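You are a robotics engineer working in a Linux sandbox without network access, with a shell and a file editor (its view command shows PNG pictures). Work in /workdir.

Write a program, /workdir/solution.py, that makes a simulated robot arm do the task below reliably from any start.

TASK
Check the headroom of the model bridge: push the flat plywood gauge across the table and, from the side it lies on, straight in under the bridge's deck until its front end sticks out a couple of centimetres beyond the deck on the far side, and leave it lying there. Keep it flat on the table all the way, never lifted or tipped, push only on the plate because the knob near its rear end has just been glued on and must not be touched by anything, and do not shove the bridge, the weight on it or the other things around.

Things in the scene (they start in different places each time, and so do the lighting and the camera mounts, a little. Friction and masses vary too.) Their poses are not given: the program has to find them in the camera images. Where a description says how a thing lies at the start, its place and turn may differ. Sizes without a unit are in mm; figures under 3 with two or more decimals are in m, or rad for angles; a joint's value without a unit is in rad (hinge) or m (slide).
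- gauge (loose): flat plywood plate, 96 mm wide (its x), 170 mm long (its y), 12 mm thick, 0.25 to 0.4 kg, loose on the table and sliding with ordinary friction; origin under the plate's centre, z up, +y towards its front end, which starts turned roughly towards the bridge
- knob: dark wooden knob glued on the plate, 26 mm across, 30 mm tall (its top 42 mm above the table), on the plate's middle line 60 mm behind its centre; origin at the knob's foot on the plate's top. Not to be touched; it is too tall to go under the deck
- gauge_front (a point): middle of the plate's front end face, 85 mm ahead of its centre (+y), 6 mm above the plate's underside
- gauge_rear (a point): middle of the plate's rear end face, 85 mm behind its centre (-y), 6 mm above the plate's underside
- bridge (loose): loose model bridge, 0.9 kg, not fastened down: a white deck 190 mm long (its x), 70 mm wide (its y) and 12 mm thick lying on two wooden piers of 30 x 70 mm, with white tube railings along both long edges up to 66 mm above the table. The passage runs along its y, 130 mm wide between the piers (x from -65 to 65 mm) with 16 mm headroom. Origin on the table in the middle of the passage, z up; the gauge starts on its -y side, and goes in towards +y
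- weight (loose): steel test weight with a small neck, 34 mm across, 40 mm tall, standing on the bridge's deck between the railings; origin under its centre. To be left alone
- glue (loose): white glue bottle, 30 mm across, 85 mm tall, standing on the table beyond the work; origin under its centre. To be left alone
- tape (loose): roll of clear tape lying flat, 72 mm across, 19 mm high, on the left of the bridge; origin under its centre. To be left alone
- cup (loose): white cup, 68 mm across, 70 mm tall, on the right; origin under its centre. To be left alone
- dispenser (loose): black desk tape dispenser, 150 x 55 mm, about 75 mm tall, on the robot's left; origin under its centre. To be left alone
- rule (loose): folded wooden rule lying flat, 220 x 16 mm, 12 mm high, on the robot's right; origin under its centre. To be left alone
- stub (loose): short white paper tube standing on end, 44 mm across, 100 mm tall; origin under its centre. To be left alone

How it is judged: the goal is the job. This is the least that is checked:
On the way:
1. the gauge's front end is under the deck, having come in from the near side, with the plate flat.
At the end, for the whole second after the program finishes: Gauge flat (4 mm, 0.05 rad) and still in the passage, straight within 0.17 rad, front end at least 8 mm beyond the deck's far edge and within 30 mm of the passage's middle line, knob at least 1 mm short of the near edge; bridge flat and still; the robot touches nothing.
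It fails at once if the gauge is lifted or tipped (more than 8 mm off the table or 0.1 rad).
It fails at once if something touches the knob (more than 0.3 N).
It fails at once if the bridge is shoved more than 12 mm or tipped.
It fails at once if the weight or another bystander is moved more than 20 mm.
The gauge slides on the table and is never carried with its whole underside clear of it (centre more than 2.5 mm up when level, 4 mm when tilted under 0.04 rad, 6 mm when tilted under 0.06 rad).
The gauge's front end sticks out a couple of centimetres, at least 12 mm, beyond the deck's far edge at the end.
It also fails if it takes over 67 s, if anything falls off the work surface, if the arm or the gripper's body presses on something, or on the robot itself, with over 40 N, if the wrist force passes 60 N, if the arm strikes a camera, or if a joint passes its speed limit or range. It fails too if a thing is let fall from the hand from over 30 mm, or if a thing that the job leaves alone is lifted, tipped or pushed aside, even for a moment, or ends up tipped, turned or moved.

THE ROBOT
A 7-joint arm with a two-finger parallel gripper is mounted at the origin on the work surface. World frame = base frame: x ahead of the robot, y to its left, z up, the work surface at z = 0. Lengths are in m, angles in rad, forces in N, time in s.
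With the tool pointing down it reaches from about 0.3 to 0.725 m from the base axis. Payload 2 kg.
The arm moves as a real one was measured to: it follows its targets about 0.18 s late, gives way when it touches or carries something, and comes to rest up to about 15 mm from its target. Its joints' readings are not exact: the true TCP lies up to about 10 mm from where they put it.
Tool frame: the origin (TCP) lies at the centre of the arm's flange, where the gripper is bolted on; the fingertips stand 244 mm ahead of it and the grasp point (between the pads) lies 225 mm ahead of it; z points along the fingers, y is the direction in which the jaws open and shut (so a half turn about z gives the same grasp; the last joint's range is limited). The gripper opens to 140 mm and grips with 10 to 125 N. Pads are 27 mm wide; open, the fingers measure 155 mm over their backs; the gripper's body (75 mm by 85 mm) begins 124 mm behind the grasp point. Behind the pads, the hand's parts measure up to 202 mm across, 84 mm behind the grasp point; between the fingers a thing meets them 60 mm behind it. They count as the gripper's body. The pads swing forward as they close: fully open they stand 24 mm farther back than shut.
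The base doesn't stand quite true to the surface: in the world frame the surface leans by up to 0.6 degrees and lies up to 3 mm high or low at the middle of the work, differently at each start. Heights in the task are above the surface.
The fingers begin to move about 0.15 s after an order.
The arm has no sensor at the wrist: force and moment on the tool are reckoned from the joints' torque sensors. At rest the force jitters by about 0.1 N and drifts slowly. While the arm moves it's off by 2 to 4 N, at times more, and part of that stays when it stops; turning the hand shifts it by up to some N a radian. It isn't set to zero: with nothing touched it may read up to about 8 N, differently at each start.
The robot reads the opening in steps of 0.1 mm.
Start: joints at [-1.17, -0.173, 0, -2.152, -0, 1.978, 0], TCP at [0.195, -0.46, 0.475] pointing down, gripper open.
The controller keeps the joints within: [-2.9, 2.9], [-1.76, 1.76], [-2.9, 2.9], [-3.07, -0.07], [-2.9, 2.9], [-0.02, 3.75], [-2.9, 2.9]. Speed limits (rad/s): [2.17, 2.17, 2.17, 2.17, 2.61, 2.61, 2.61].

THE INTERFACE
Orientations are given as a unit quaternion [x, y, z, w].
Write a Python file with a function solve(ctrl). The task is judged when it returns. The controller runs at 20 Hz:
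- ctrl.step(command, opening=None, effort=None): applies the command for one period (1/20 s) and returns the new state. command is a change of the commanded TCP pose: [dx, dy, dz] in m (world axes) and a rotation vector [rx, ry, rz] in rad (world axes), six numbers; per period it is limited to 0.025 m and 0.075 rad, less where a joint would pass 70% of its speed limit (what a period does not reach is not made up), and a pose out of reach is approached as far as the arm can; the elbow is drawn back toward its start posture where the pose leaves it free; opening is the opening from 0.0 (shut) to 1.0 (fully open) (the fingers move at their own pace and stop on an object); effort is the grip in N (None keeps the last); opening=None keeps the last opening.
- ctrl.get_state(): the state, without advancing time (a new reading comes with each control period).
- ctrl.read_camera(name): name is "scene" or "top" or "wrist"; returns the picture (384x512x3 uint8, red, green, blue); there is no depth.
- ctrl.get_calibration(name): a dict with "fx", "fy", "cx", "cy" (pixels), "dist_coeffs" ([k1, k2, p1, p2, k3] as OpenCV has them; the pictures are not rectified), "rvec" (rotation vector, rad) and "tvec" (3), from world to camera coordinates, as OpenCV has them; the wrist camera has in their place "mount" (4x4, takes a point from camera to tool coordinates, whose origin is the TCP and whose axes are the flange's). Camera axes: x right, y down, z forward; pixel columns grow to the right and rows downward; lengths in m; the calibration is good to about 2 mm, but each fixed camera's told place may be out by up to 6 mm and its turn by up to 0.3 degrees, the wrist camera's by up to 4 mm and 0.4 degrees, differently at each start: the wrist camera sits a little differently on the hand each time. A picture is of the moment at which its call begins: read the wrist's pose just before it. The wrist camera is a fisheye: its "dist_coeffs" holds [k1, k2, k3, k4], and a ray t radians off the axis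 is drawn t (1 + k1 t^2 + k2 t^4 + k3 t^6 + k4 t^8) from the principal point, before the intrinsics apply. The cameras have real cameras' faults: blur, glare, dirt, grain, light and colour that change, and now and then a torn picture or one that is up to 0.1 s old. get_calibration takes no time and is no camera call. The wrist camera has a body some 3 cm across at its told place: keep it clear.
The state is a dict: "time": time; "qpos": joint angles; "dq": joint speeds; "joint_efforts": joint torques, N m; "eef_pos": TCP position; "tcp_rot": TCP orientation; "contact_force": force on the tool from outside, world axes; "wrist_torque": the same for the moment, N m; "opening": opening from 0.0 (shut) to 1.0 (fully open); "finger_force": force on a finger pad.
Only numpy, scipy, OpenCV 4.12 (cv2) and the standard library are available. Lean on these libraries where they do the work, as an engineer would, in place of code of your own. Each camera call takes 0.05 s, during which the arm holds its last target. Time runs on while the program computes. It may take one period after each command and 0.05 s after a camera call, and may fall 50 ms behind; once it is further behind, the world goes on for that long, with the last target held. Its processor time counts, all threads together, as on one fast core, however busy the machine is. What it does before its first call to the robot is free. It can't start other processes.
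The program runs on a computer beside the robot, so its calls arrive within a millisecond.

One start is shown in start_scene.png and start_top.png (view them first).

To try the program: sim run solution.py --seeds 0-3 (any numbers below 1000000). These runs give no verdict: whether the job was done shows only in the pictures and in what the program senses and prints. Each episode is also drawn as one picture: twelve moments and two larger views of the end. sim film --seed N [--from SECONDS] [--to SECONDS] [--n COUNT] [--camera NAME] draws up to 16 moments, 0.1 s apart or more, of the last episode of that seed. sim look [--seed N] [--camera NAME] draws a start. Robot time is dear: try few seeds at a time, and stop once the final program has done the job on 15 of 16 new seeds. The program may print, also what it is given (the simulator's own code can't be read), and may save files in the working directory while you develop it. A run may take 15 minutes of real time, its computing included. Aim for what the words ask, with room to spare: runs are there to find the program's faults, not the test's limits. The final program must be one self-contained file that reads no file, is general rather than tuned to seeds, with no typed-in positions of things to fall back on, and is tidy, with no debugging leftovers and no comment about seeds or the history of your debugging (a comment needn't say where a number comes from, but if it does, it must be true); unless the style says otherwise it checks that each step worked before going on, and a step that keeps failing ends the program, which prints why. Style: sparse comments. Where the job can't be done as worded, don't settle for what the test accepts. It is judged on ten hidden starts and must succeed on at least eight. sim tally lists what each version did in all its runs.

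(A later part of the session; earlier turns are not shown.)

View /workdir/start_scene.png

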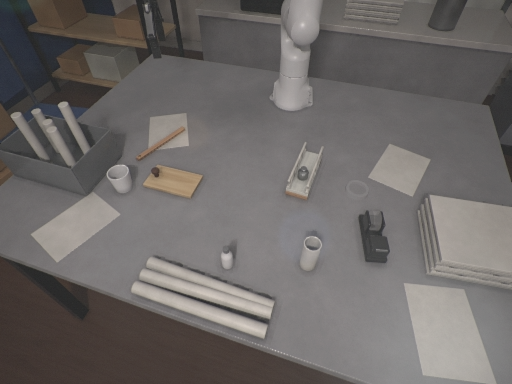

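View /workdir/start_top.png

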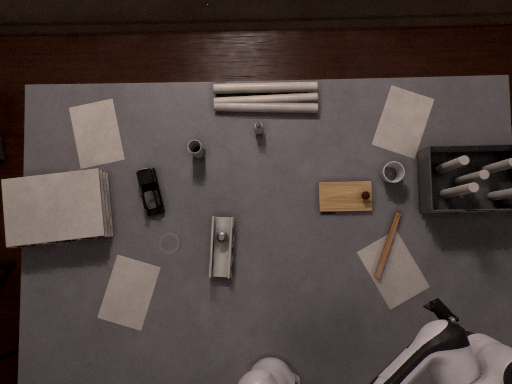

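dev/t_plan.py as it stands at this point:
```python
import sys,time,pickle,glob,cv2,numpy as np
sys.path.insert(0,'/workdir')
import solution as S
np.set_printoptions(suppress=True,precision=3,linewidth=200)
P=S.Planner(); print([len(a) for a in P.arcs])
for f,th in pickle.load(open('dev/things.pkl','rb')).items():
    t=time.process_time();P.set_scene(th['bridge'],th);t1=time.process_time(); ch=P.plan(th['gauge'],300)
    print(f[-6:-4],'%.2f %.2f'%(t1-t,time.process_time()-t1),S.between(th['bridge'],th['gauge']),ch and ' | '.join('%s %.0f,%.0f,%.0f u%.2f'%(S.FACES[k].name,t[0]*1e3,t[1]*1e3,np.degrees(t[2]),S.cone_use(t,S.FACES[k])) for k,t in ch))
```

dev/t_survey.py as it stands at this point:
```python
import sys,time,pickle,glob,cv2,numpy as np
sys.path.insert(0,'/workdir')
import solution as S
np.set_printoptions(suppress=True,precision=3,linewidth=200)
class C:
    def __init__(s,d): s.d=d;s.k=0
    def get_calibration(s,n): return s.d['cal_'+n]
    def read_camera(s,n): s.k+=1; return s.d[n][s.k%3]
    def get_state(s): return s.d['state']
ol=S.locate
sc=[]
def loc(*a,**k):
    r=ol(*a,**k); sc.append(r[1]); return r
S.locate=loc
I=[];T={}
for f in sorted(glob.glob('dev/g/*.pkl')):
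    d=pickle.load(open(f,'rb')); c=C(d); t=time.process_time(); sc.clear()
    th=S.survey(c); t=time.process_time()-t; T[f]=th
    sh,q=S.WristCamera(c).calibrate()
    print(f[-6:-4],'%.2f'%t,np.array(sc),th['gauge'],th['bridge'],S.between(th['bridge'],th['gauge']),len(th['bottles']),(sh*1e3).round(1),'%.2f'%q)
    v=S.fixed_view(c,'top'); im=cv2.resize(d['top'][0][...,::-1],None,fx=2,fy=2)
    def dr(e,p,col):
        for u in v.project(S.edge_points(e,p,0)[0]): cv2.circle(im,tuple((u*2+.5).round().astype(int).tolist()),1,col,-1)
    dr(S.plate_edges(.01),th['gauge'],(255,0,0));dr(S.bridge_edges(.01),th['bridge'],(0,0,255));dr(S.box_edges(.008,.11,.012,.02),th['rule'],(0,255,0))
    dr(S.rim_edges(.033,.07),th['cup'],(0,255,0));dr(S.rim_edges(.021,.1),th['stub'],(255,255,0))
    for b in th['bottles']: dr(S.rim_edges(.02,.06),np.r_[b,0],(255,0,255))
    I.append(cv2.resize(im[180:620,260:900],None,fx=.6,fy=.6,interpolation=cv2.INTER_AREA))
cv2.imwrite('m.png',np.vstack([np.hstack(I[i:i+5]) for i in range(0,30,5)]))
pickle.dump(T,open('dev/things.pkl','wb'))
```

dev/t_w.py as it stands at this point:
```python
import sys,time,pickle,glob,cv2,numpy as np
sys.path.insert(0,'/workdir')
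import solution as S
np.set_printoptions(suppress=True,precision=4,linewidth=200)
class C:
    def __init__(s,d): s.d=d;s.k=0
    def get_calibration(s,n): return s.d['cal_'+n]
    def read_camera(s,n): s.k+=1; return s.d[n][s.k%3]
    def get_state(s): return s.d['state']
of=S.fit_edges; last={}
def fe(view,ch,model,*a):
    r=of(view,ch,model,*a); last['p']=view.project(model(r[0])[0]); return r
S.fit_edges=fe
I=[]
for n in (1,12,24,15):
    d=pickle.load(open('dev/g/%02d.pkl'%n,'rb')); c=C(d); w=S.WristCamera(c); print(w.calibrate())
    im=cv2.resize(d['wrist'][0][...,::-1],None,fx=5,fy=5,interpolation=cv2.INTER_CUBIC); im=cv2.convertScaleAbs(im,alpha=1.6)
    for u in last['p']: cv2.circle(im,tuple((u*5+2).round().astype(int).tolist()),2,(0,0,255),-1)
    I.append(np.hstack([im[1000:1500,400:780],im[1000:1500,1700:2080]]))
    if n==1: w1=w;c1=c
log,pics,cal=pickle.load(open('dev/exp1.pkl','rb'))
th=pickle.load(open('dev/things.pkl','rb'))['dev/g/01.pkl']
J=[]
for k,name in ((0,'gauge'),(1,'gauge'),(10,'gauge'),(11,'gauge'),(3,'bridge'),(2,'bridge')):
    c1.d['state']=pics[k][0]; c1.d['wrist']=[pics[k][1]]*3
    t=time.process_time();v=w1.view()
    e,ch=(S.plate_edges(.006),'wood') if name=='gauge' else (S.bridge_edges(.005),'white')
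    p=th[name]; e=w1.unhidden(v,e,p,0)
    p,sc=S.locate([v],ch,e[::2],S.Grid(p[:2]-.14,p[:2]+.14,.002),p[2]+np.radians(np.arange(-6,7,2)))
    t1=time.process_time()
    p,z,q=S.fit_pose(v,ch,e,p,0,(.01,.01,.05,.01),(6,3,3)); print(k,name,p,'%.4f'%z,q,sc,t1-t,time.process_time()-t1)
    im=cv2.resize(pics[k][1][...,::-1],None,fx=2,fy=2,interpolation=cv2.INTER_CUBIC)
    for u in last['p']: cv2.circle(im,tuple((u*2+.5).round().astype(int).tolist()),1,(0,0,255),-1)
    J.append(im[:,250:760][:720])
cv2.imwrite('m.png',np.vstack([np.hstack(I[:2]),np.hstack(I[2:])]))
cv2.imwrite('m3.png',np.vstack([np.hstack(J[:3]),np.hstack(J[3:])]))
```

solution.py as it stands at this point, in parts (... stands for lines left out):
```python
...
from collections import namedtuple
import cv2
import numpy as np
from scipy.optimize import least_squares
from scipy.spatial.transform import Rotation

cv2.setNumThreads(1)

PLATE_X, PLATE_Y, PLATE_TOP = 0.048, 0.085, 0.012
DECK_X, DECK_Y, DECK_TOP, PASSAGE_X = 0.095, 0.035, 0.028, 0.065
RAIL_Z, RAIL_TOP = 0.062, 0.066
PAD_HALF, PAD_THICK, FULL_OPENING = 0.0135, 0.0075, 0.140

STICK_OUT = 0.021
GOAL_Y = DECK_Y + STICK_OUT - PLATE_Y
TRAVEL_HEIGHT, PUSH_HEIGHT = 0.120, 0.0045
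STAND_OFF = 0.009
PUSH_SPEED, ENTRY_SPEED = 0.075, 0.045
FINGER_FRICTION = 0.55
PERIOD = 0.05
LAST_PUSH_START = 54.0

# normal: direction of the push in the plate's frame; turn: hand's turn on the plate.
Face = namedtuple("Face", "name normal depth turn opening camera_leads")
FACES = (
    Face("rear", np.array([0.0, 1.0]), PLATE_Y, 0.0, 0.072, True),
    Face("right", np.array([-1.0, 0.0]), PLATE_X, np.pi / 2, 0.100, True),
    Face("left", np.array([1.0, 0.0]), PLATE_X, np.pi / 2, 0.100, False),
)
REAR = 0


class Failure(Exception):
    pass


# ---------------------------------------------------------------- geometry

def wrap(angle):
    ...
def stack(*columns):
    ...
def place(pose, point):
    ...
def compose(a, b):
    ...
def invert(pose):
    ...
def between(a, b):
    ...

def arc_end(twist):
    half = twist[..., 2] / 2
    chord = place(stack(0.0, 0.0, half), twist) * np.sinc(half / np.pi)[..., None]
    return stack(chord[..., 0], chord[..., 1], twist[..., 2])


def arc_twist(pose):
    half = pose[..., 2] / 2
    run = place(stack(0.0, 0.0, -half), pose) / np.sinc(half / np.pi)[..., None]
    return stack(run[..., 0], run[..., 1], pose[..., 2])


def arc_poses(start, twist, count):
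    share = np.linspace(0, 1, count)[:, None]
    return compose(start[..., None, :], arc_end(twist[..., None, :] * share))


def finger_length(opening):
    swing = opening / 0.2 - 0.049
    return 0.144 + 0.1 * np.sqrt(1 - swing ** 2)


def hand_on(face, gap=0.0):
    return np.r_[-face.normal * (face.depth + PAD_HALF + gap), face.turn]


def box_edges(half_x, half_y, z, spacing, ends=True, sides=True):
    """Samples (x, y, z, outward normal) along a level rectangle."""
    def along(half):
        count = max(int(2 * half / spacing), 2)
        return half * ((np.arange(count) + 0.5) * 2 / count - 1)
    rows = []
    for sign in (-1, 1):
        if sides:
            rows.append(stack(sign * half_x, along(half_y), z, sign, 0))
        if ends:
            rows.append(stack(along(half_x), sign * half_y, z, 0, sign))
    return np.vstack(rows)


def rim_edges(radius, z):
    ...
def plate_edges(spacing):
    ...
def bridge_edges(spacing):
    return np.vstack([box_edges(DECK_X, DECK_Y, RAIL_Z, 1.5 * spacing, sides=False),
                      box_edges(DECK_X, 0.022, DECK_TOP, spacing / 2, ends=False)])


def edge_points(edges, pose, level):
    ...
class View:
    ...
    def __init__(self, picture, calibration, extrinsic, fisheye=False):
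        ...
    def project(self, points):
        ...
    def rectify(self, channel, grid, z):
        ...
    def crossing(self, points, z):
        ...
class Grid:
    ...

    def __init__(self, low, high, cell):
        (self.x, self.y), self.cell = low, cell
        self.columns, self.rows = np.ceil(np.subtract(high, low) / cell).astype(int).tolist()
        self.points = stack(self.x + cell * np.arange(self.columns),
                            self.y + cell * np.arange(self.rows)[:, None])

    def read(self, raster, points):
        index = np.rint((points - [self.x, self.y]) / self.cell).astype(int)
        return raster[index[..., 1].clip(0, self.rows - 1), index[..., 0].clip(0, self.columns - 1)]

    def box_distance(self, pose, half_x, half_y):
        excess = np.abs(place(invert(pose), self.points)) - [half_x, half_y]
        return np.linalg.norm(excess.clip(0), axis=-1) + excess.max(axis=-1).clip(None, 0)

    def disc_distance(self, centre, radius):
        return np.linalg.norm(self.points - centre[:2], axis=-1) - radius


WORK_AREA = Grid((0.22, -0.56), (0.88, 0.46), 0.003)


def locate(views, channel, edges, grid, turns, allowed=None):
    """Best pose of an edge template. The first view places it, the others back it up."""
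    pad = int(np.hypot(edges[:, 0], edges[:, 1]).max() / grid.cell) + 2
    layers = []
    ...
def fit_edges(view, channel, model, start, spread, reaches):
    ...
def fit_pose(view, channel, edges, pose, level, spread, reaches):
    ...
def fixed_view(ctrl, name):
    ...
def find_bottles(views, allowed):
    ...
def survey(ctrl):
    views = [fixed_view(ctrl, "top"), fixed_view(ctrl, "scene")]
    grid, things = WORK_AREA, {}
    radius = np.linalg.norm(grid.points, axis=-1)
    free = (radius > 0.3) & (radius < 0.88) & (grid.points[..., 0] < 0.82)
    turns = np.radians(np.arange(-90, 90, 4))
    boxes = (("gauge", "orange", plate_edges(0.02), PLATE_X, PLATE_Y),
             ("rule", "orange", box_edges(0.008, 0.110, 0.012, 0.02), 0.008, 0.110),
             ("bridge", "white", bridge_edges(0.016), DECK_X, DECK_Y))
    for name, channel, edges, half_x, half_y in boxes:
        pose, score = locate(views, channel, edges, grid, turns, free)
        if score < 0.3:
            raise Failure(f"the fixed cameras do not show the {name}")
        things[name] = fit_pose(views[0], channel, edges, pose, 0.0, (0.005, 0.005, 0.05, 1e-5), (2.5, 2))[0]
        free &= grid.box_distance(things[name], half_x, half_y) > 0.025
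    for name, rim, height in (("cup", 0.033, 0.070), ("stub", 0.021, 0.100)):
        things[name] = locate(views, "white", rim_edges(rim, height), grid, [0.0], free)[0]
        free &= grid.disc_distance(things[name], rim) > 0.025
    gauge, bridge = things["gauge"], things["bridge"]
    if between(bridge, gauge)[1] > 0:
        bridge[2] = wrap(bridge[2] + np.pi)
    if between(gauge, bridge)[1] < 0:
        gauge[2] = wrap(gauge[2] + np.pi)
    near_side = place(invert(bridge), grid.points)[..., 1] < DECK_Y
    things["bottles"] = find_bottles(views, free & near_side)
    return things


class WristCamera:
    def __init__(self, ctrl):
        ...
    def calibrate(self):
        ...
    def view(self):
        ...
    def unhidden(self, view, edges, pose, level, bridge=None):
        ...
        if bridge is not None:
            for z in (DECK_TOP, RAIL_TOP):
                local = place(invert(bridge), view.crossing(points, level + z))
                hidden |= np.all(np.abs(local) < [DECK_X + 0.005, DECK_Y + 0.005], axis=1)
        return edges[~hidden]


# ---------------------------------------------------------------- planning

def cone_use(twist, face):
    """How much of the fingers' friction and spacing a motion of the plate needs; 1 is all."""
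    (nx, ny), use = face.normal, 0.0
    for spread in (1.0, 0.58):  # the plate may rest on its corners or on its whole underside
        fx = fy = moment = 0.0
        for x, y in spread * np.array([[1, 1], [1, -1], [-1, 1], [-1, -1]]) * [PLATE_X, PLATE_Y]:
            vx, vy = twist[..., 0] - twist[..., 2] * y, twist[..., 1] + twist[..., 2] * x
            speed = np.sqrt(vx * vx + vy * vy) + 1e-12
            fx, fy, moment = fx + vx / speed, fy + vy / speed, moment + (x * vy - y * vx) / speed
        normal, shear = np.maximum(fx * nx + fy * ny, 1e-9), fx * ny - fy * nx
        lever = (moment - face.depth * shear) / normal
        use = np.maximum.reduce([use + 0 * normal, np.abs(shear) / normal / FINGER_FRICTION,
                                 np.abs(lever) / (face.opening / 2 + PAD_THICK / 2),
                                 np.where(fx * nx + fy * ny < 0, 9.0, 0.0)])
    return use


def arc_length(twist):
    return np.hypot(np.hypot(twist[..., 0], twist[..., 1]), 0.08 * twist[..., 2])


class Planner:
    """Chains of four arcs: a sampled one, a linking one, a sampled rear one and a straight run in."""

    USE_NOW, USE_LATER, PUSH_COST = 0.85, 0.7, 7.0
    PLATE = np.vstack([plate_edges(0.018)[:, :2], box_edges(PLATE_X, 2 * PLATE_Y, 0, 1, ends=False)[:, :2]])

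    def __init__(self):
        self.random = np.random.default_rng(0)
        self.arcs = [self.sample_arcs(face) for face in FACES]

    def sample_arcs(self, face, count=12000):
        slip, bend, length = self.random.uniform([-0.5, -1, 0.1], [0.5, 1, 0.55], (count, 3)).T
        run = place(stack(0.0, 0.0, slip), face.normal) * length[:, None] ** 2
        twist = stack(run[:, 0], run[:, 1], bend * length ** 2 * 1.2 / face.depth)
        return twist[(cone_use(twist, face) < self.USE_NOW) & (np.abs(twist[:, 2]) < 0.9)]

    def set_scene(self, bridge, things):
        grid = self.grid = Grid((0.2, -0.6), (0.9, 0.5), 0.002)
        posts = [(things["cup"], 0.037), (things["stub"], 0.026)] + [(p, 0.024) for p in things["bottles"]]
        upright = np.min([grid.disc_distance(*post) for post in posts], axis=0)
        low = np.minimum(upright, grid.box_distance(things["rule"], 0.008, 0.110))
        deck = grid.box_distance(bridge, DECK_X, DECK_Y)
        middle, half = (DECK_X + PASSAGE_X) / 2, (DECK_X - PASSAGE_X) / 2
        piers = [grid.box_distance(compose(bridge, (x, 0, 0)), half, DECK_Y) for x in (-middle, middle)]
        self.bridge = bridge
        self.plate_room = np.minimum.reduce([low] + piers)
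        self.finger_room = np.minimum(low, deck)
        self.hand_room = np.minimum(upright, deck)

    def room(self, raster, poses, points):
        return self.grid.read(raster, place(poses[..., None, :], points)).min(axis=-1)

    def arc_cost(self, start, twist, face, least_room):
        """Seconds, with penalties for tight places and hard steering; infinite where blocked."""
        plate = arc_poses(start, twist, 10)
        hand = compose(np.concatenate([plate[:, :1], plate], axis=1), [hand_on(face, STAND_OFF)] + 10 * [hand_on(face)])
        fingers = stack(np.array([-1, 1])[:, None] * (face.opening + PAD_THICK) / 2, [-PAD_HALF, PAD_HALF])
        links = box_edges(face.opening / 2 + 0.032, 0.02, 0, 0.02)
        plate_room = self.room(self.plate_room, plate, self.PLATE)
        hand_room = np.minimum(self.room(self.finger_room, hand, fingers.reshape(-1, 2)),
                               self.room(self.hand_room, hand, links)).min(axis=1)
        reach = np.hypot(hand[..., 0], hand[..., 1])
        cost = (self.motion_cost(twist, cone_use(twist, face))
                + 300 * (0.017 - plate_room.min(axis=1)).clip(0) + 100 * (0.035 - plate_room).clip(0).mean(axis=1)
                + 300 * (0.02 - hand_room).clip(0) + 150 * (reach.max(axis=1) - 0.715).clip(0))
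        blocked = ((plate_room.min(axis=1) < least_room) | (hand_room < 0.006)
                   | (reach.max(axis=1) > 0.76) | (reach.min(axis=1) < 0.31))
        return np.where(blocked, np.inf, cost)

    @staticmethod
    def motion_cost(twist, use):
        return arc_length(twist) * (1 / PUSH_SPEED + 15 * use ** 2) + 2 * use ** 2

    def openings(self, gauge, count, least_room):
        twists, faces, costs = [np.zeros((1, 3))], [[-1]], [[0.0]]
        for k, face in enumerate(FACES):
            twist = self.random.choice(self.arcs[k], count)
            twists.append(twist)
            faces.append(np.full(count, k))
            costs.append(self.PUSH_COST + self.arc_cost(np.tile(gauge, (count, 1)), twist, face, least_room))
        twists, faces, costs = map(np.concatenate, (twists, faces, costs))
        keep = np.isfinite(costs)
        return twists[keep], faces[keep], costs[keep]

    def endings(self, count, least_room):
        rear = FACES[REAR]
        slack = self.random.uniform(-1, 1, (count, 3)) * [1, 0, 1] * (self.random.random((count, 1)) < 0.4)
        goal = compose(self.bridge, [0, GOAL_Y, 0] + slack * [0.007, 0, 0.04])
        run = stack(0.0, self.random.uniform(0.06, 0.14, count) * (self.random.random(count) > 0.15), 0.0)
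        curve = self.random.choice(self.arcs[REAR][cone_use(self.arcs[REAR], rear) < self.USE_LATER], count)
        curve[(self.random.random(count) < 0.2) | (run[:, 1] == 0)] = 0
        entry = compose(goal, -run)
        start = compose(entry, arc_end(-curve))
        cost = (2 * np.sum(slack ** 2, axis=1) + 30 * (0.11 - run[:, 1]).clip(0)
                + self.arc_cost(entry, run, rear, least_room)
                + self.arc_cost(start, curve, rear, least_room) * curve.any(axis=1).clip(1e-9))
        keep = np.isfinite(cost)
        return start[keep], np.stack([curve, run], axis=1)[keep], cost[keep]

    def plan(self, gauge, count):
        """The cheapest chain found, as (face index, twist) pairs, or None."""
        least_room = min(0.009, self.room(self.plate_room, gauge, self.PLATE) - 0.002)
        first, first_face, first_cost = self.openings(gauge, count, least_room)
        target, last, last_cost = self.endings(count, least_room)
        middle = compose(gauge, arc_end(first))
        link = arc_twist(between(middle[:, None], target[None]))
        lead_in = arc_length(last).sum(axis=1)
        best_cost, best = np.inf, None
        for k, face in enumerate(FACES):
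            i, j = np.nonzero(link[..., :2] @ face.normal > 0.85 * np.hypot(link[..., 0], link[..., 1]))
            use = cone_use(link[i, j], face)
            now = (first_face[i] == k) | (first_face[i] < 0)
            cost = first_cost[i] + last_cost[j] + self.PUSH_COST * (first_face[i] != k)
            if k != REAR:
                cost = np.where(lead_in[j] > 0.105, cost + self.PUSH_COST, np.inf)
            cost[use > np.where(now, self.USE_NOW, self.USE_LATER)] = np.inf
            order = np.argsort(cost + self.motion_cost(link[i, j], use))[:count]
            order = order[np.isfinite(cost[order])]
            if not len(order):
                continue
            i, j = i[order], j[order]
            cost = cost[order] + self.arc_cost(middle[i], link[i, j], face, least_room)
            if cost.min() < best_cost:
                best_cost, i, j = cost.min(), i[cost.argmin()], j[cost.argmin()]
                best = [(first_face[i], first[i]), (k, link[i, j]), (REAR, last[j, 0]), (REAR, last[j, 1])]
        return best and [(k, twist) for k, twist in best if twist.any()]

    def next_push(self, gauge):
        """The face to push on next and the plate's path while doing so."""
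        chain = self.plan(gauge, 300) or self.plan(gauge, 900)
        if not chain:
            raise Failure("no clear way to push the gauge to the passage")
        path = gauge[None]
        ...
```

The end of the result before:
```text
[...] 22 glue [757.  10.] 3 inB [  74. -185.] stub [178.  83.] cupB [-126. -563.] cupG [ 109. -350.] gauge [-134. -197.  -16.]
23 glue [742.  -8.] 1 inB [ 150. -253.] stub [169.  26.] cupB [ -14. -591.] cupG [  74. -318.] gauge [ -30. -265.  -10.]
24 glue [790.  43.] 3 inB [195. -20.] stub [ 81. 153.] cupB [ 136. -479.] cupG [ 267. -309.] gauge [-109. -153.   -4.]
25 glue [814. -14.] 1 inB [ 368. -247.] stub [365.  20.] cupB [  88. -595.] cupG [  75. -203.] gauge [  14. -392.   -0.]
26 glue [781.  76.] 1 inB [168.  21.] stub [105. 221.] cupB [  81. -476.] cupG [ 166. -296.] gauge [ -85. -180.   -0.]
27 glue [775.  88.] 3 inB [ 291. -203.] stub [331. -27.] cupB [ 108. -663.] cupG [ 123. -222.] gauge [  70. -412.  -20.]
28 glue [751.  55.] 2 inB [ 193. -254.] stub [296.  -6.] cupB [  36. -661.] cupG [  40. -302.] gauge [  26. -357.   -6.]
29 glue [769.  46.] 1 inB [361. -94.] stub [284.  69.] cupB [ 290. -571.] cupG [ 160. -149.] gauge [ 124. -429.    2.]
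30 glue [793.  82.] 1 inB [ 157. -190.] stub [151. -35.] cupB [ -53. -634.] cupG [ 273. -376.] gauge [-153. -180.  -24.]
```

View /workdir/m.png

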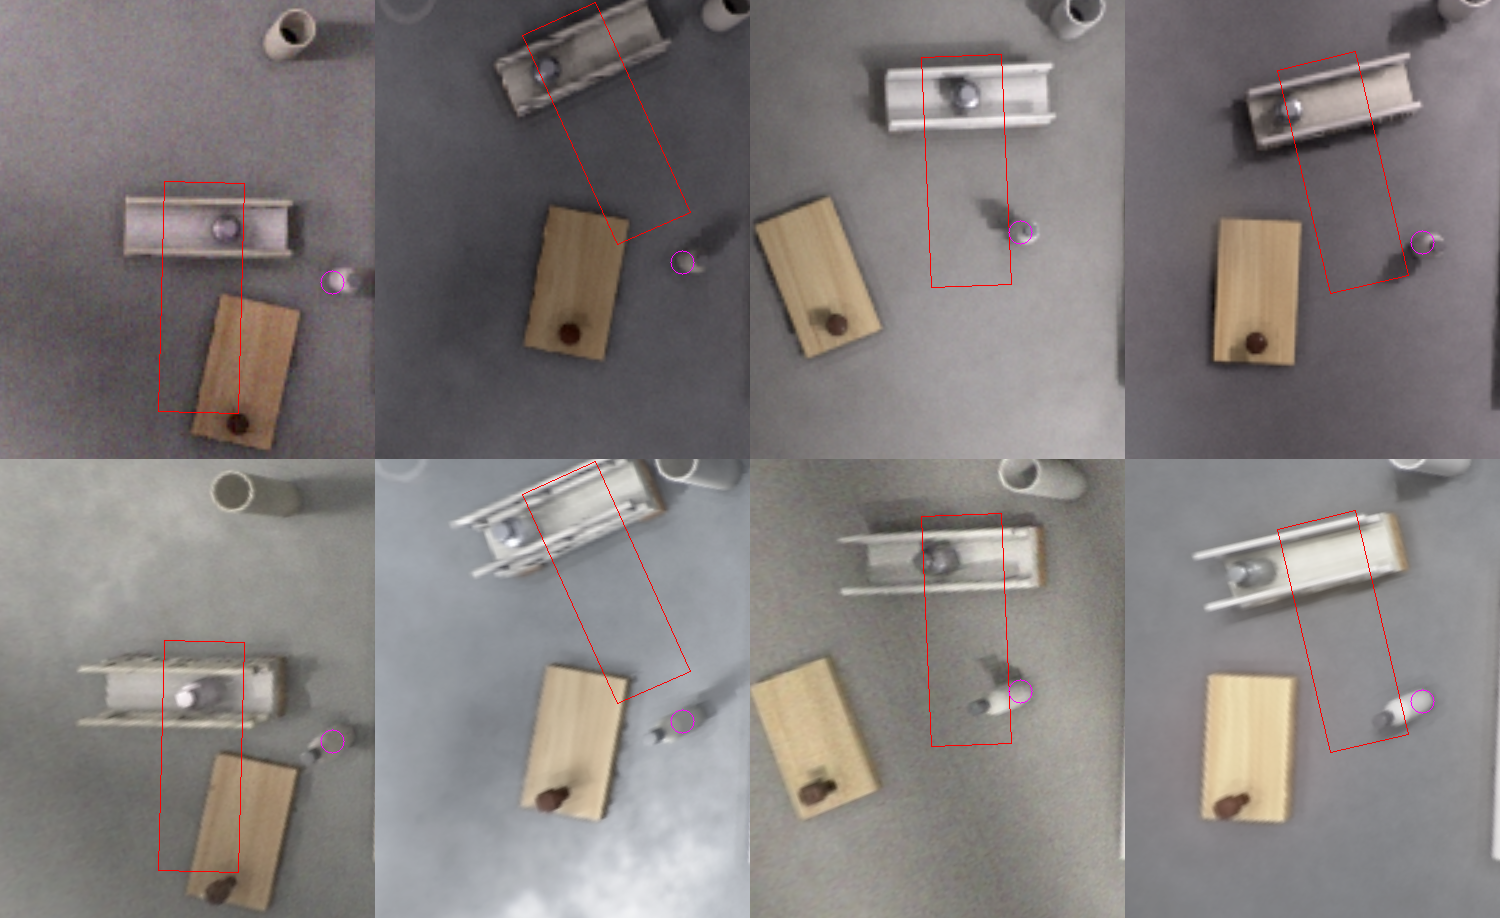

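```bash
cd /workdir; python3 - <<'E'
s=open('solution.py').read()
s=s[:s.index('# ---------------------------------------------------------------- planning')]
a=s.index('# normal: direction'); b=s.index('class Failure')
s=s[:a]+'''# normal: direction of the push in the plate's frame; turn: the hand's turn on the plate;
# span: how far from the face's middle a pad may stand; keep_off: and how near.
Face = namedtuple("Face", "name normal depth turn widest span keep_off camera_leads lean")
REAR = Face("rear", (0.0, 1.0), PLATE_Y, 0.0, 0.072, 0.036, 0.017, True, 0.0)
RIGHT = Face("right", (-1.0, 0.0), PLATE_X, np.pi / 2, 0.100, 0.068, -1.0, True, 0.25)
LEFT = Face("left", (1.0, 0.0), PLATE_X, np.pi / 2, 0.100, 0.068, -1.0, False, 0.0)
Push = namedtuple("Push", "face opening shift path")


'''+s[b:]
a=s.index('def arc_twist'); b=s.index('def arc_poses'); s=s[:a]+s[b:]
a=s.index('def hand_on'); b=s.index('def box_edges')
s=s[:a]+'''def hand_on(face, shift, gap=0.0):
    """Pose of the point between the fingertips in the plate's frame."""
    (nx, ny), back = face.normal, face.depth + PAD_HALF + gap
    return stack(shift * ny - back * nx, -shift * nx - back * ny, face.turn)


def box_distance(pose, half_x, half_y, points):
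    dx, dy = points[..., 0] - pose[..., 0], points[..., 1] - pose[..., 1]
    c, s = np.cos(pose[..., 2]), np.sin(pose[..., 2])
    x, y = np.abs(c * dx + s * dy) - half_x, np.abs(c * dy - s * dx) - half_y
    return np.hypot(np.maximum(x, 0), np.maximum(y, 0)) + np.minimum(np.maximum(x, y), 0)


def box_gap(a, ax, ay, b, bx, by):
    """Widest gap between two rectangles along any of their axes."""
    dx, dy, turn = b[0] - a[..., 0], b[1] - a[..., 1], b[2] - a[..., 2]
    c, s = np.abs(np.cos(turn)), np.abs(np.sin(turn))
    gaps = []
    for angle, (px, py), (qx, qy) in ((a[..., 2], (ax, ay), (bx, by)), (b[2], (bx, by), (ax, ay))):
        gaps.append(np.abs(np.cos(angle) * dx + np.sin(angle) * dy) - px - qx * c - qy * s)
        gaps.append(np.abs(np.cos(angle) * dy - np.sin(angle) * dx) - py - qx * s - qy * c)
    return np.maximum.reduce(gaps)


'''+s[b:]
a=s.index('    def read(self, raster'); b=s.index('WORK_AREA =')
s=s[:a].rstrip()+'\n\n\n'+s[b:]
s=s.replace('grid.box_distance(things[name], half_x, half_y)','box_distance(things[name], half_x, half_y, grid.points)')
s=s.replace('grid.disc_distance(things[name], rim) > 0.025','np.linalg.norm(grid.points - things[name][:2], axis=-1) > rim + 0.025')
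s=s.replace('box_edges(DECK_X, DECK_Y, RAIL_Z','box_edges(DECK_X, RAIL_Y, RAIL_Z').replace('RAIL_Z, RAIL_TOP = 0.062, 0.066','RAIL_Y, RAIL_Z, RAIL_TOP = 0.032, 0.062, 0.066')
s=s.replace('PUSH_SPEED, ENTRY','REACH = 0.72\nPUSH_SPEED, ENTRY')
s+='''# ---------------------------------------------------------------- planning

def grip_use(twist, face, opening, shift):
    """Shares of the fingers' friction and of their spacing that a motion of the plate needs."""
    # The plate may rest on its corners or on its whole underside.
    x = PLATE_X * np.outer([1, 0.58], [1, 1, -1, -1])
    y = PLATE_Y * np.outer([1, 0.58], [1, -1, 1, -1])
    twist = twist[..., None, None, :]
    vx, vy = twist[..., 0] - twist[..., 2] * y, twist[..., 1] + twist[..., 2] * x
    fx, fy, moment = (np.sum(v / np.hypot(vx, vy), axis=-1) for v in (vx, vy, x * vy - y * vx))
    nx, ny = face.normal
    normal, shear = np.maximum(fx * nx + fy * ny, 0.1), fx * ny - fy * nx
    lever = (moment - face.depth * shear) / normal - shift[..., None]
    return np.concatenate([shear / normal / FINGER_FRICTION, 2 * lever / (opening[..., None] + PAD_THICK)], axis=-1)


class Planner:
    """Optimises chains of arcs, laid backwards from the goal, for a few orders of faces.

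    Parameters: the goal's sideways and angular slack, then for each push its opening,
    its shift along the face and (length, slip angle, curvature) for each arc.
    """

    ORDERS = ((REAR,), (LEFT, REAR), (RIGHT, REAR),
              (LEFT, RIGHT, REAR), (RIGHT, LEFT, REAR), (REAR, LEFT, REAR), (REAR, RIGHT, REAR))
    PUSH_COST, LEAST_ROOM = 9.0, 0.005

    def __init__(self, bridge, rule, posts):
        self.bridge, self.rule, self.posts = bridge, rule, np.array(posts)
        self.piers = compose(bridge, [[side * (DECK_X + PASSAGE_X) / 2, 0, 0] for side in (-1, 1)])
        self.random = np.random.default_rng(0)

    def pier_room(self, plate):
        return np.minimum(*(box_gap(plate, PLATE_X, PLATE_Y, pier, (DECK_X - PASSAGE_X) / 2, DECK_Y)
                            for pier in self.piers))

    def bystander_room(self, poses, low, high):
        """Room round a body with the half sizes low (near the table) and high (above it)."""
        posts = [box_distance(poses, *high, post) - post[2] for post in self.posts]
        return np.minimum.reduce(posts + [box_gap(poses, *low, self.rule, *RULE)])

    def unpack(self, order, values, count):
        """For a batch of parameters: the pushes, and their arcs' lengths and grip uses."""
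        pose = compose(self.bridge, stack(values[:, 0], GOAL_Y, values[:, 1]))
        pushes, lengths, uses, k = [], [], [], 2
        for face in order[::-1]:
            arcs = values[:, k + 2:k + (8 if pushes else 11)].reshape(len(values), -1, 3)
            opening = values[:, k:k + 1]
            shift = values[:, k + 1:k + 2] * np.minimum(face.span - opening / 2, opening / 2 - face.keep_off)
            heading = place(stack(0.0, 0.0, arcs[..., 1]), np.array(face.normal))
            twist = stack(heading[..., 0], heading[..., 1], arcs[..., 2])
            path = pose[:, None]
            for step in np.moveaxis(twist * arcs[..., :1], 1, 0):
                path = np.concatenate([path, arc_poses(path[:, -1], -step, count)[:, 1:]], axis=1)
            pose, k = path[:, -1], k + 2 + arcs[0].size
            pushes.insert(0, Push(face, opening, shift, path[:, ::-1]))
            lengths.append(arcs[..., 0])
            uses.append(grip_use(twist, face, opening, shift))
        return pushes, np.hstack(lengths), np.hstack(uses)

    def rooms(self, push):
        """Plate to piers, plate and hand to everything else, and the reach to spare."""
        face, opening, shift, plate = push
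        hand = np.concatenate([compose(plate[:, :1], hand_on(face, shift, STAND_OFF)),
                               compose(plate, hand_on(face, shift))], axis=1)
        pads, links = (opening / 2 + PAD_THICK, PAD_HALF), (opening / 2 + 0.034, 0.019)
        others = np.hstack([self.bystander_room(plate, (PLATE_X, PLATE_Y), (PLATE_X, PLATE_Y)),
                            self.bystander_room(hand, pads, links),
                            box_gap(hand, *links, self.bridge, DECK_X, DECK_Y)])
        radius = np.hypot(hand[..., 0], hand[..., 1])
        return self.pier_room(plate), others, np.minimum(REACH + 0.25 * face.lean - radius, radius - 0.32)

    def residuals(self, order, values, gauge):
        pushes, lengths, uses = self.unpack(order, values, 9)
        miss = between(gauge, pushes[0].path[:, 0])
        terms = [miss / [0.0007, 0.0007, 0.005], values[:, :2] / [0.005, 0.025],
                 np.sqrt(lengths / PUSH_SPEED + 0.2), uses * np.sqrt(0.15 + 8 * lengths[..., None]),
                 12 * np.maximum(np.abs(uses) - 0.6, 0)]
        for push in pushes:
            piers, others, reach = self.rooms(push)
            terms += [(push.face.widest - push.opening) / 0.03, push.shift / 0.03]
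            for room, wanted, scale in ((piers, 0.017, 0.010), (piers, 0.010, 0.002), (others, 0.025, 0.030),
                                        (others, 0.010, 0.002), (reach, 0.0, 0.025)):
                terms.append(np.maximum(wanted - room, 0) / scale)
        return np.hstack([term.reshape(len(values), -1) for term in terms])

    def optimise(self, order, gauge, scatter):
        offset = between(self.bridge, gauge)
        run = max(GOAL_Y - offset[1], 0.003)
        rows = [(0, -0.009, 0.009, 0.005), (0, -0.06, 0.06, 0.03)]  # guess, bounds, scale
        for k, face in enumerate(order[::-1]):
            rows += [(face.widest - 0.002, 0.036, face.widest, 0.02), (0, -1, 1, 0.5)]
            if face is REAR:
                entry = min(0.1, run / 2)
                lengths = [entry] + 2 * [(run - entry) / 2] if k == 0 else [0.02, 0.02]
            else:
                lengths = 2 * [max(-offset[0] * face.normal[0] / 2, 0.01)]
            for length in lengths:
                rows += [(min(length, 0.35), 0, 0.4, 0.03), (0, -0.5, 0.5, 0.15), (0, -1 / face.depth, 1 / face.depth, 2)]
        guess, low, high, scale = np.array(rows).T
        guess = np.clip(guess + scatter * scale * self.random.normal(size=len(guess)), low, high)

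        def jacobian(values):
            batch = self.residuals(order, np.vstack([values, values + np.diag(scale) * 1e-4]), gauge)
            return (batch[1:] - batch[0]).T / (scale * 1e-4)

        result = least_squares(lambda values: self.residuals(order, values[None], gauge)[0], guess, jacobian,
                               bounds=(low, high), x_scale=scale, ftol=2e-3, max_nfev=45)
        pushes, _, uses = self.unpack(order, result.x[None], 60)
        piers, others, reach = np.min([[room.min() for room in self.rooms(push)] for push in pushes], axis=0)
        miss = np.abs(between(gauge, pushes[0].path[0, 0]))
        sound = (min(piers, others) > self.LEAST_ROOM and reach > -0.03
                 and np.abs(uses).max() < 0.95 and np.all(miss < [0.003, 0.003, 0.03]))
        cost = 2 * result.cost + self.PUSH_COST * len(order) if sound else np.inf
        return cost, [Push(p.face, p.opening.item(), p.shift.item(), p.path[0]) for p in pushes]

    def plan(self, gauge):
        best_cost, best = np.inf, None
        for scatter in (0.0, 0.7, 1.0):
            for order in self.ORDERS:
                if best_cost > self.PUSH_COST * len(order) + 6:
                    cost, pushes = self.optimise(order, gauge, scatter)
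                    if cost < best_cost:
                        best_cost, best = cost, pushes
            if best_cost < 5 * self.PUSH_COST:
                break
        if best is None:
            raise Failure("there is no clear way to push the gauge into the passage")
        return best
'''
s=s.replace('PAD_HALF, PAD_THICK, FULL','RULE = 0.008, 0.110\nPAD_HALF, PAD_THICK, FULL').replace('box_edges(0.008, 0.110, 0.012, 0.02), 0.008, 0.110)','box_edges(*RULE, 0.012, 0.02), *RULE)')
open('solution.py','w').write(s)
E
cat > dev/t_plan.py <<'E'
import sys,time,pickle,glob,cv2,numpy as np
sys.path.insert(0,'/workdir')
import solution as S
np.set_printoptions(suppress=True,precision=0,linewidth=200)
oo=S.Planner.optimise; cs=[]
def op(s,o,g,sc):
    r=oo(s,o,g,sc); cs.append('%s:%.0f'%(''.join(f.name[:2] for f in o[:-1]),r[0])); return r
S.Planner.optimise=op
I=[]
for f,th in pickle.load(open('dev/things.pkl','rb')).items():
    posts=[(*th['cup'][:2],.036),(*th['stub'][:2],.024)]+[(*b,.016) for b in th['bottles']]
    P=S.Planner(th['bridge'],th['rule'],posts);t1=time.process_time(); cs.clear()
    try: ch=P.plan(th['gauge'])
    except S.Failure: ch=[]
    print(f[-6:-4],'%.2f'%(time.process_time()-t1),S.between(th['bridge'],th['gauge'])*[1e3,1e3,57.3],' '.join(cs))
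    im=np.full((300,380,3),255,np.uint8)
    def box(p,x,y,c):
        q=S.place(p,np.array([[x,y],[x,-y],[-x,-y],[-x,y]])); cv2.polylines(im,[np.c_[(.33-q[:,1])*500,(.88-q[:,0])*500].astype(np.int32)],True,c)
    for p in ch:
        r=P.rooms(S.Push(p.face,np.array([[p.opening]]),np.array([[p.shift]]),p.path[None]))
        print('     ',p.face.name,'%.0f %.0f'%(p.opening*1e3,p.shift*1e3),'to',S.between(th['bridge'],p.path[-1])*[1e3,1e3,57.3],np.array([x.min() for x in r])*1e3)
        for q in p.path[::29]: box(q,.048,.085,(0,150,220) if p.face is S.REAR else (0,180,0)); box(S.compose(q,S.hand_on(p.face,p.shift)),p.opening/2+.034,.019,(200,100,100))
    box(th['bridge'],.095,.035,0);box(th['bridge'],.065,.035,0);box(th['rule'],.008,.11,0);box(th['gauge'],.048,.085,(0,0,255))
    for x,y,r in posts: cv2.circle(im,(int((.33-y)*500),int((.88-x)*500)),int(r*500),0)
    cv2.putText(im,f[-6:-4],(5,20),0,.6,0);I.append(im)
cv2.imwrite('m.png',np.vstack([np.hstack(I[i:i+5]) for i in range(0,30,5)]))
E
OMP_NUM_THREADS=1 OPENBLAS_NUM_THREADS=1 python3 dev/t_plan.py
```

View /workdir/m.png

```text
01 0.09 [-129. -420.  -10.] :16
      rear 69 -2 to [ -1. -29.  -0.] [15. 12. 82.]
02 0.20 [ -46. -172.   -9.] :19
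      rear 56 -7 to [ -0. -29.  -0.] [ 7. 23. 93.]
03 0.63 [ -88. -349.  -20.] :inf le:25 ri:24
      right 99 -1 to [-111. -339.  -24.] [207.  24. 118.]
      rear 61 -0 to [ -1. -29.  -0.] [ 15.  19. 117.]
04 0.12 [ -13. -283.   10.] :13
      rear 68 -2 to [  0. -29.  -0.] [ 16.  57. 107.]
05 0.07 [ -47. -455.   -9.] :15
      rear 72 0 to [  0. -29.  -0.] [ 16.  44. 158.]
06 0.73 [  53. -170.  -11.] :inf le:inf ri:22
      right 100 1 to [   1. -162.   -1.] [40. 26.  4.]
      rear 72 0 to [ -0. -29.   0.] [16. 57. 39.]
07 0.21 [-157. -391.    8.] :18
      rear 69 -1 to [ -0. -29.   0.] [12. 73. 78.]
08 0.20 [-113. -241.  -35.] :15
      rear 65 1 to [ -1. -29.  -0.] [13. 14. 15.]
09 0.23 [-117. -360.    2.] :16
      rear 70 -1 to [ -0. -29.   0.] [ 13.  68. 100.]
10 0.54 [  43. -198.   38.] :51 le:23
      left 100 -3 to [  61. -184.   31.] [ 52.  96. 167.]
      rear 70 -1 to [  1. -29.   0.] [14. 73. 59.]
11 0.13 [ -85. -226.  -16.] :14
      rear 71 -0 to [ -0. -29.   0.] [ 13.  73. 104.]
12 0.08 [ -18. -208.   -9.] :12
      rear 71 0 to [ -0. -29.  -0.] [ 16.  73. 148.]
13 0.15 [-162. -350.  -11.] :16
      rear 66 -3 to [ -0. -29.   0.] [13. 73. 90.]
14 2.30 [-184. -202.   19.] :inf le:34 ri:inf leri:44 rile:44 rele:44 reri:inf
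      left 100 -3 to [ -41. -194.  -16.] [62. 24. 98.]
      rear 49 -7 to [ -6. -29.  -2.] [10.  7. 74.]
15 0.04 [ -89. -392.  -25.] :15
      rear 70 1 to [  0. -29.   0.] [ 16.  12. 154.]
16 0.11 [ 132. -179.   44.] :16
      rear 72 -0 to [  0. -29.  -0.] [12. 73.  3.]
17 0.44 [ -87. -257.   20.] :inf le:23
      left 100 -1 to [   2. -231.    4.] [107. 115.  81.]
      rear 71 -0 to [ -0. -29.  -0.] [ 16.  73. 141.]
18 0.07 [  11. -271.   10.] :13
      rear 70 -1 to [  0. -29.   0.] [ 16.  73. 163.]
19 0.62 [ 155. -272.    7.] :26 le:28 ri:24
      right 100 -2 to [  27. -273.    6.] [148.  78.  93.]
      rear 71 0 to [  0. -29.   0.] [ 16.  73. 154.]
20 0.19 [ -87. -155.    5.] :inf le:22
      left 100 1 to [  -2. -145.   -1.] [24. 25. 86.]
      rear 72 -0 to [ -0. -29.  -0.] [ 17.  73. 138.]
21 0.18 [  24. -404.  -42.] :19
      rear 65 3 to [  0. -29.  -0.] [13. 26. 15.]
22 0.90 [-134. -197.  -16.] :inf le:25 ri:34
      left 100 2 to [ -28. -212.   -8.] [ 81.  33. 115.]
      rear 54 -4 to [ -0. -29.  -0.] [15. 12. 34.]
23 0.08 [ -30. -265.  -10.] :13
      rear 71 0 to [  0. -29.  -0.] [ 16.  73. 132.]
24 0.25 [-109. -153.   -4.] :inf le:22
      left 100 2 to [  -4. -149.   -2.] [28. 30. 78.]
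      rear 72 -0 to [ -0. -29.  -0.] [ 17.  73. 142.]
25 0.05 [  14. -392.   -0.] :14
      rear 71 0 to [ -0. -29.   0.] [17. 40. 88.]
26 0.29 [ -85. -180.   -0.] :inf le:22
      left 98 0 to [  -5. -179.   -2.] [ 57.  58. 116.]
      rear 70 -0 to [ -0. -29.  -0.] [ 17.  73. 127.]
27 0.21 [  70. -412.  -20.] :17
      rear 57 7 to [  0. -29.   0.] [14. 73. 79.]
28 0.09 [  26. -357.   -6.] :14
      rear 72 0 to [  0. -29.   0.] [16. 73. 70.]
29 0.13 [ 124. -429.    2.] :16
      rear 69 2 to [  0. -29.   0.] [15. 38. 92.]
30 0.42 [-153. -180.  -24.] :inf le:23
      left 100 3 to [ -25. -205.  -10.] [ 68.  73. 101.]
      rear 72 0 to [ -0. -29.  -0.] [16. 73. 85.]
```

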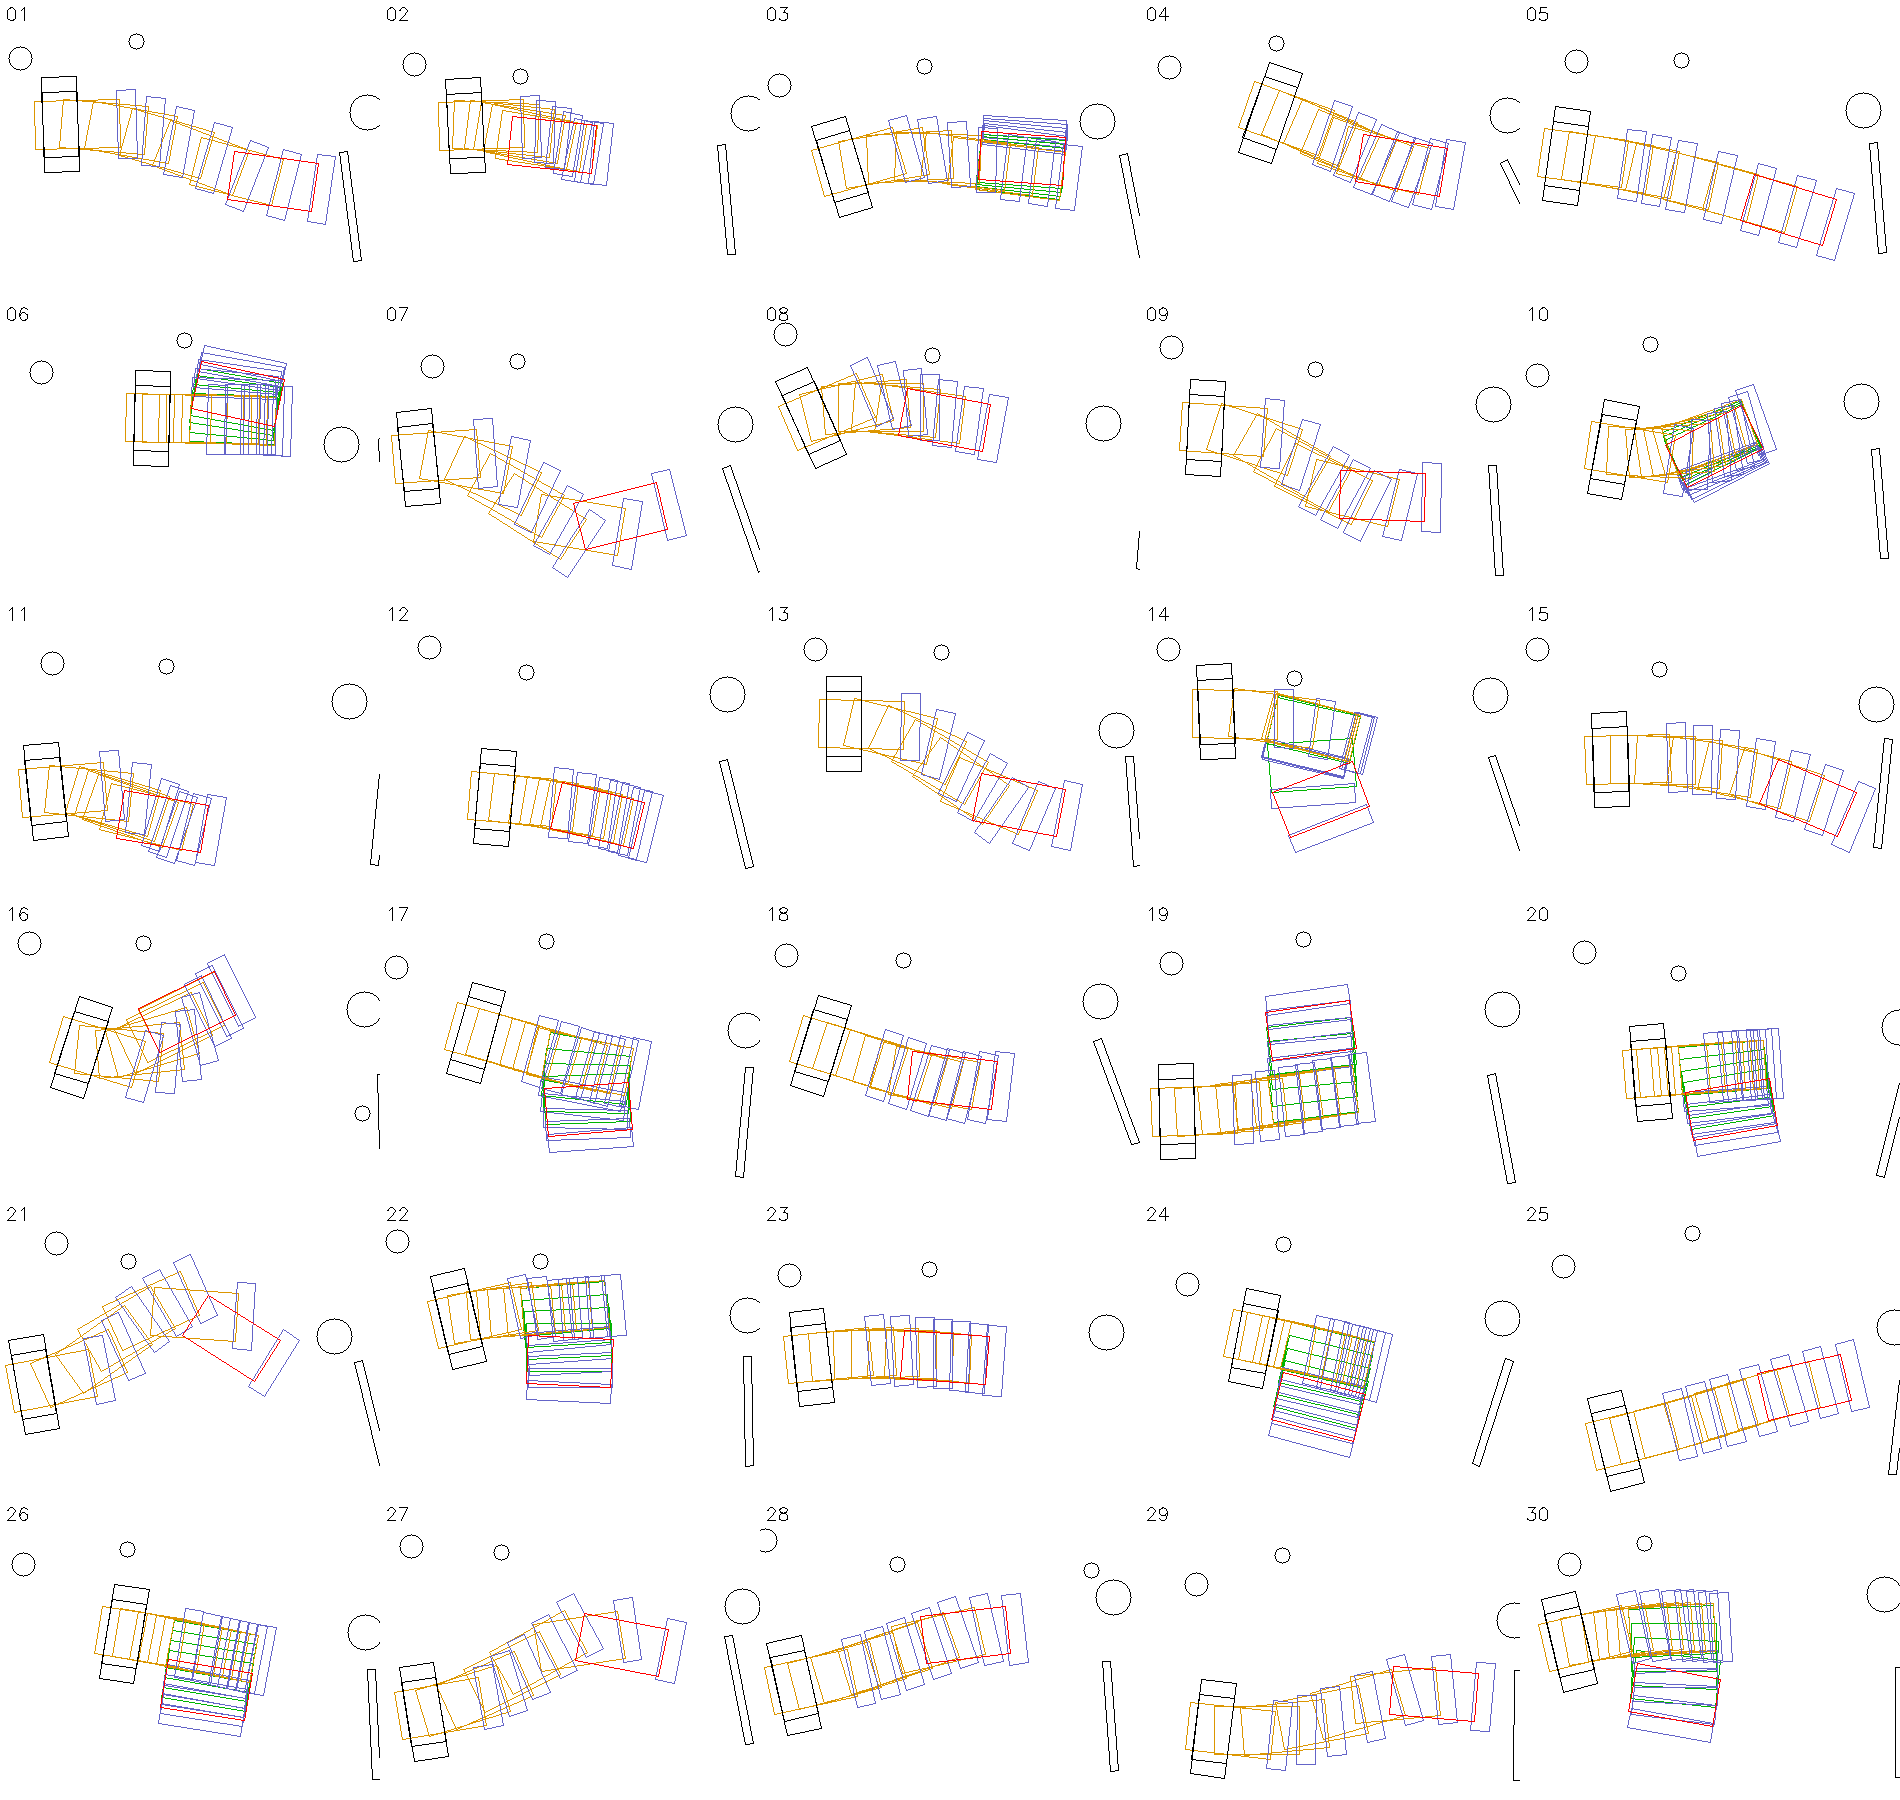

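```bash
cd /workdir; cat > dev/t_f.py <<'E'
import sys,time,pickle,glob,cv2,numpy as np
sys.path.insert(0,'/workdir')
import solution as S
np.set_printoptions(suppress=True,precision=2,linewidth=200)
R=[]
for f in sorted(glob.glob('dev/g/*.pkl')):
    d=pickle.load(open(f,'rb')); cal=d['cal_wrist']
    v=S.View(np.median(d['wrist'],axis=0),cal,np.linalg.inv(cal['mount']),True)
    def model(p):
        h=.0135+p[3];i=.07;o=i+.0075+p[4];t=S.finger_length(.14)
        ol=np.array([[h,i,t-.045],[h,i,t],[-h,i,t],[-h,o,t],[-h,o,t-.045]])
        sh=np.linspace(.2,.8,6)[:,None]
        L=[(a,b) for s in (ol,ol[::-1]*[1,-1,1]) for a,b in zip(s,s[1:])]
        return [np.vstack([a+(sh+l)*(b-a) for a,b in L])-p[:3] for l in (0,.05)]
    r,q=S.fit_edges(v,-v.white*2,model,np.zeros(5),np.array([.004,.004,.004,.001,.001]),(10,5,3)); R.append(np.r_[r*1e3,q])
R=np.array(R);print(R.mean(0),R.std(0),R.min(0),R.max(0),sep='\n')
log,pics,cal=pickle.load(open('dev/exp1.pkl','rb'))
s,im=pics[3];T=np.eye(4);T[:3,:3]=S.Rotation.from_quat(s['tcp_rot']).as_matrix();T[:3,3]=s['eef_pos']
v=S.View(im,cal,np.linalg.inv(T@cal['mount']),True)
def m(p):
    e=S.bridge_edges(.005); e[e[:,2]>.05,1]*=p[4]/.032; return S.edge_points(e,p[:3],p[3])
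r,q=S.fit_edges(v,v.white,m,np.array([.640,.197,.022,0,.032]),np.array([.01,.01,.05,.01,.003]),(8,4,3));print(r*1e3,q)
E
python3 dev/t_f.py
```

```text
[ 0.55 -1.12  2.37 -0.65 -1.19  1.  ]
[1.73 1.59 1.63 0.07 0.21 0.01]
[-2.23 -4.63 -0.92 -0.81 -1.95  0.96]
[ 4.18  1.82  5.18 -0.46 -0.81  1.  ]
[639.9  191.15  25.01   3.67  32.73] 1.0
```

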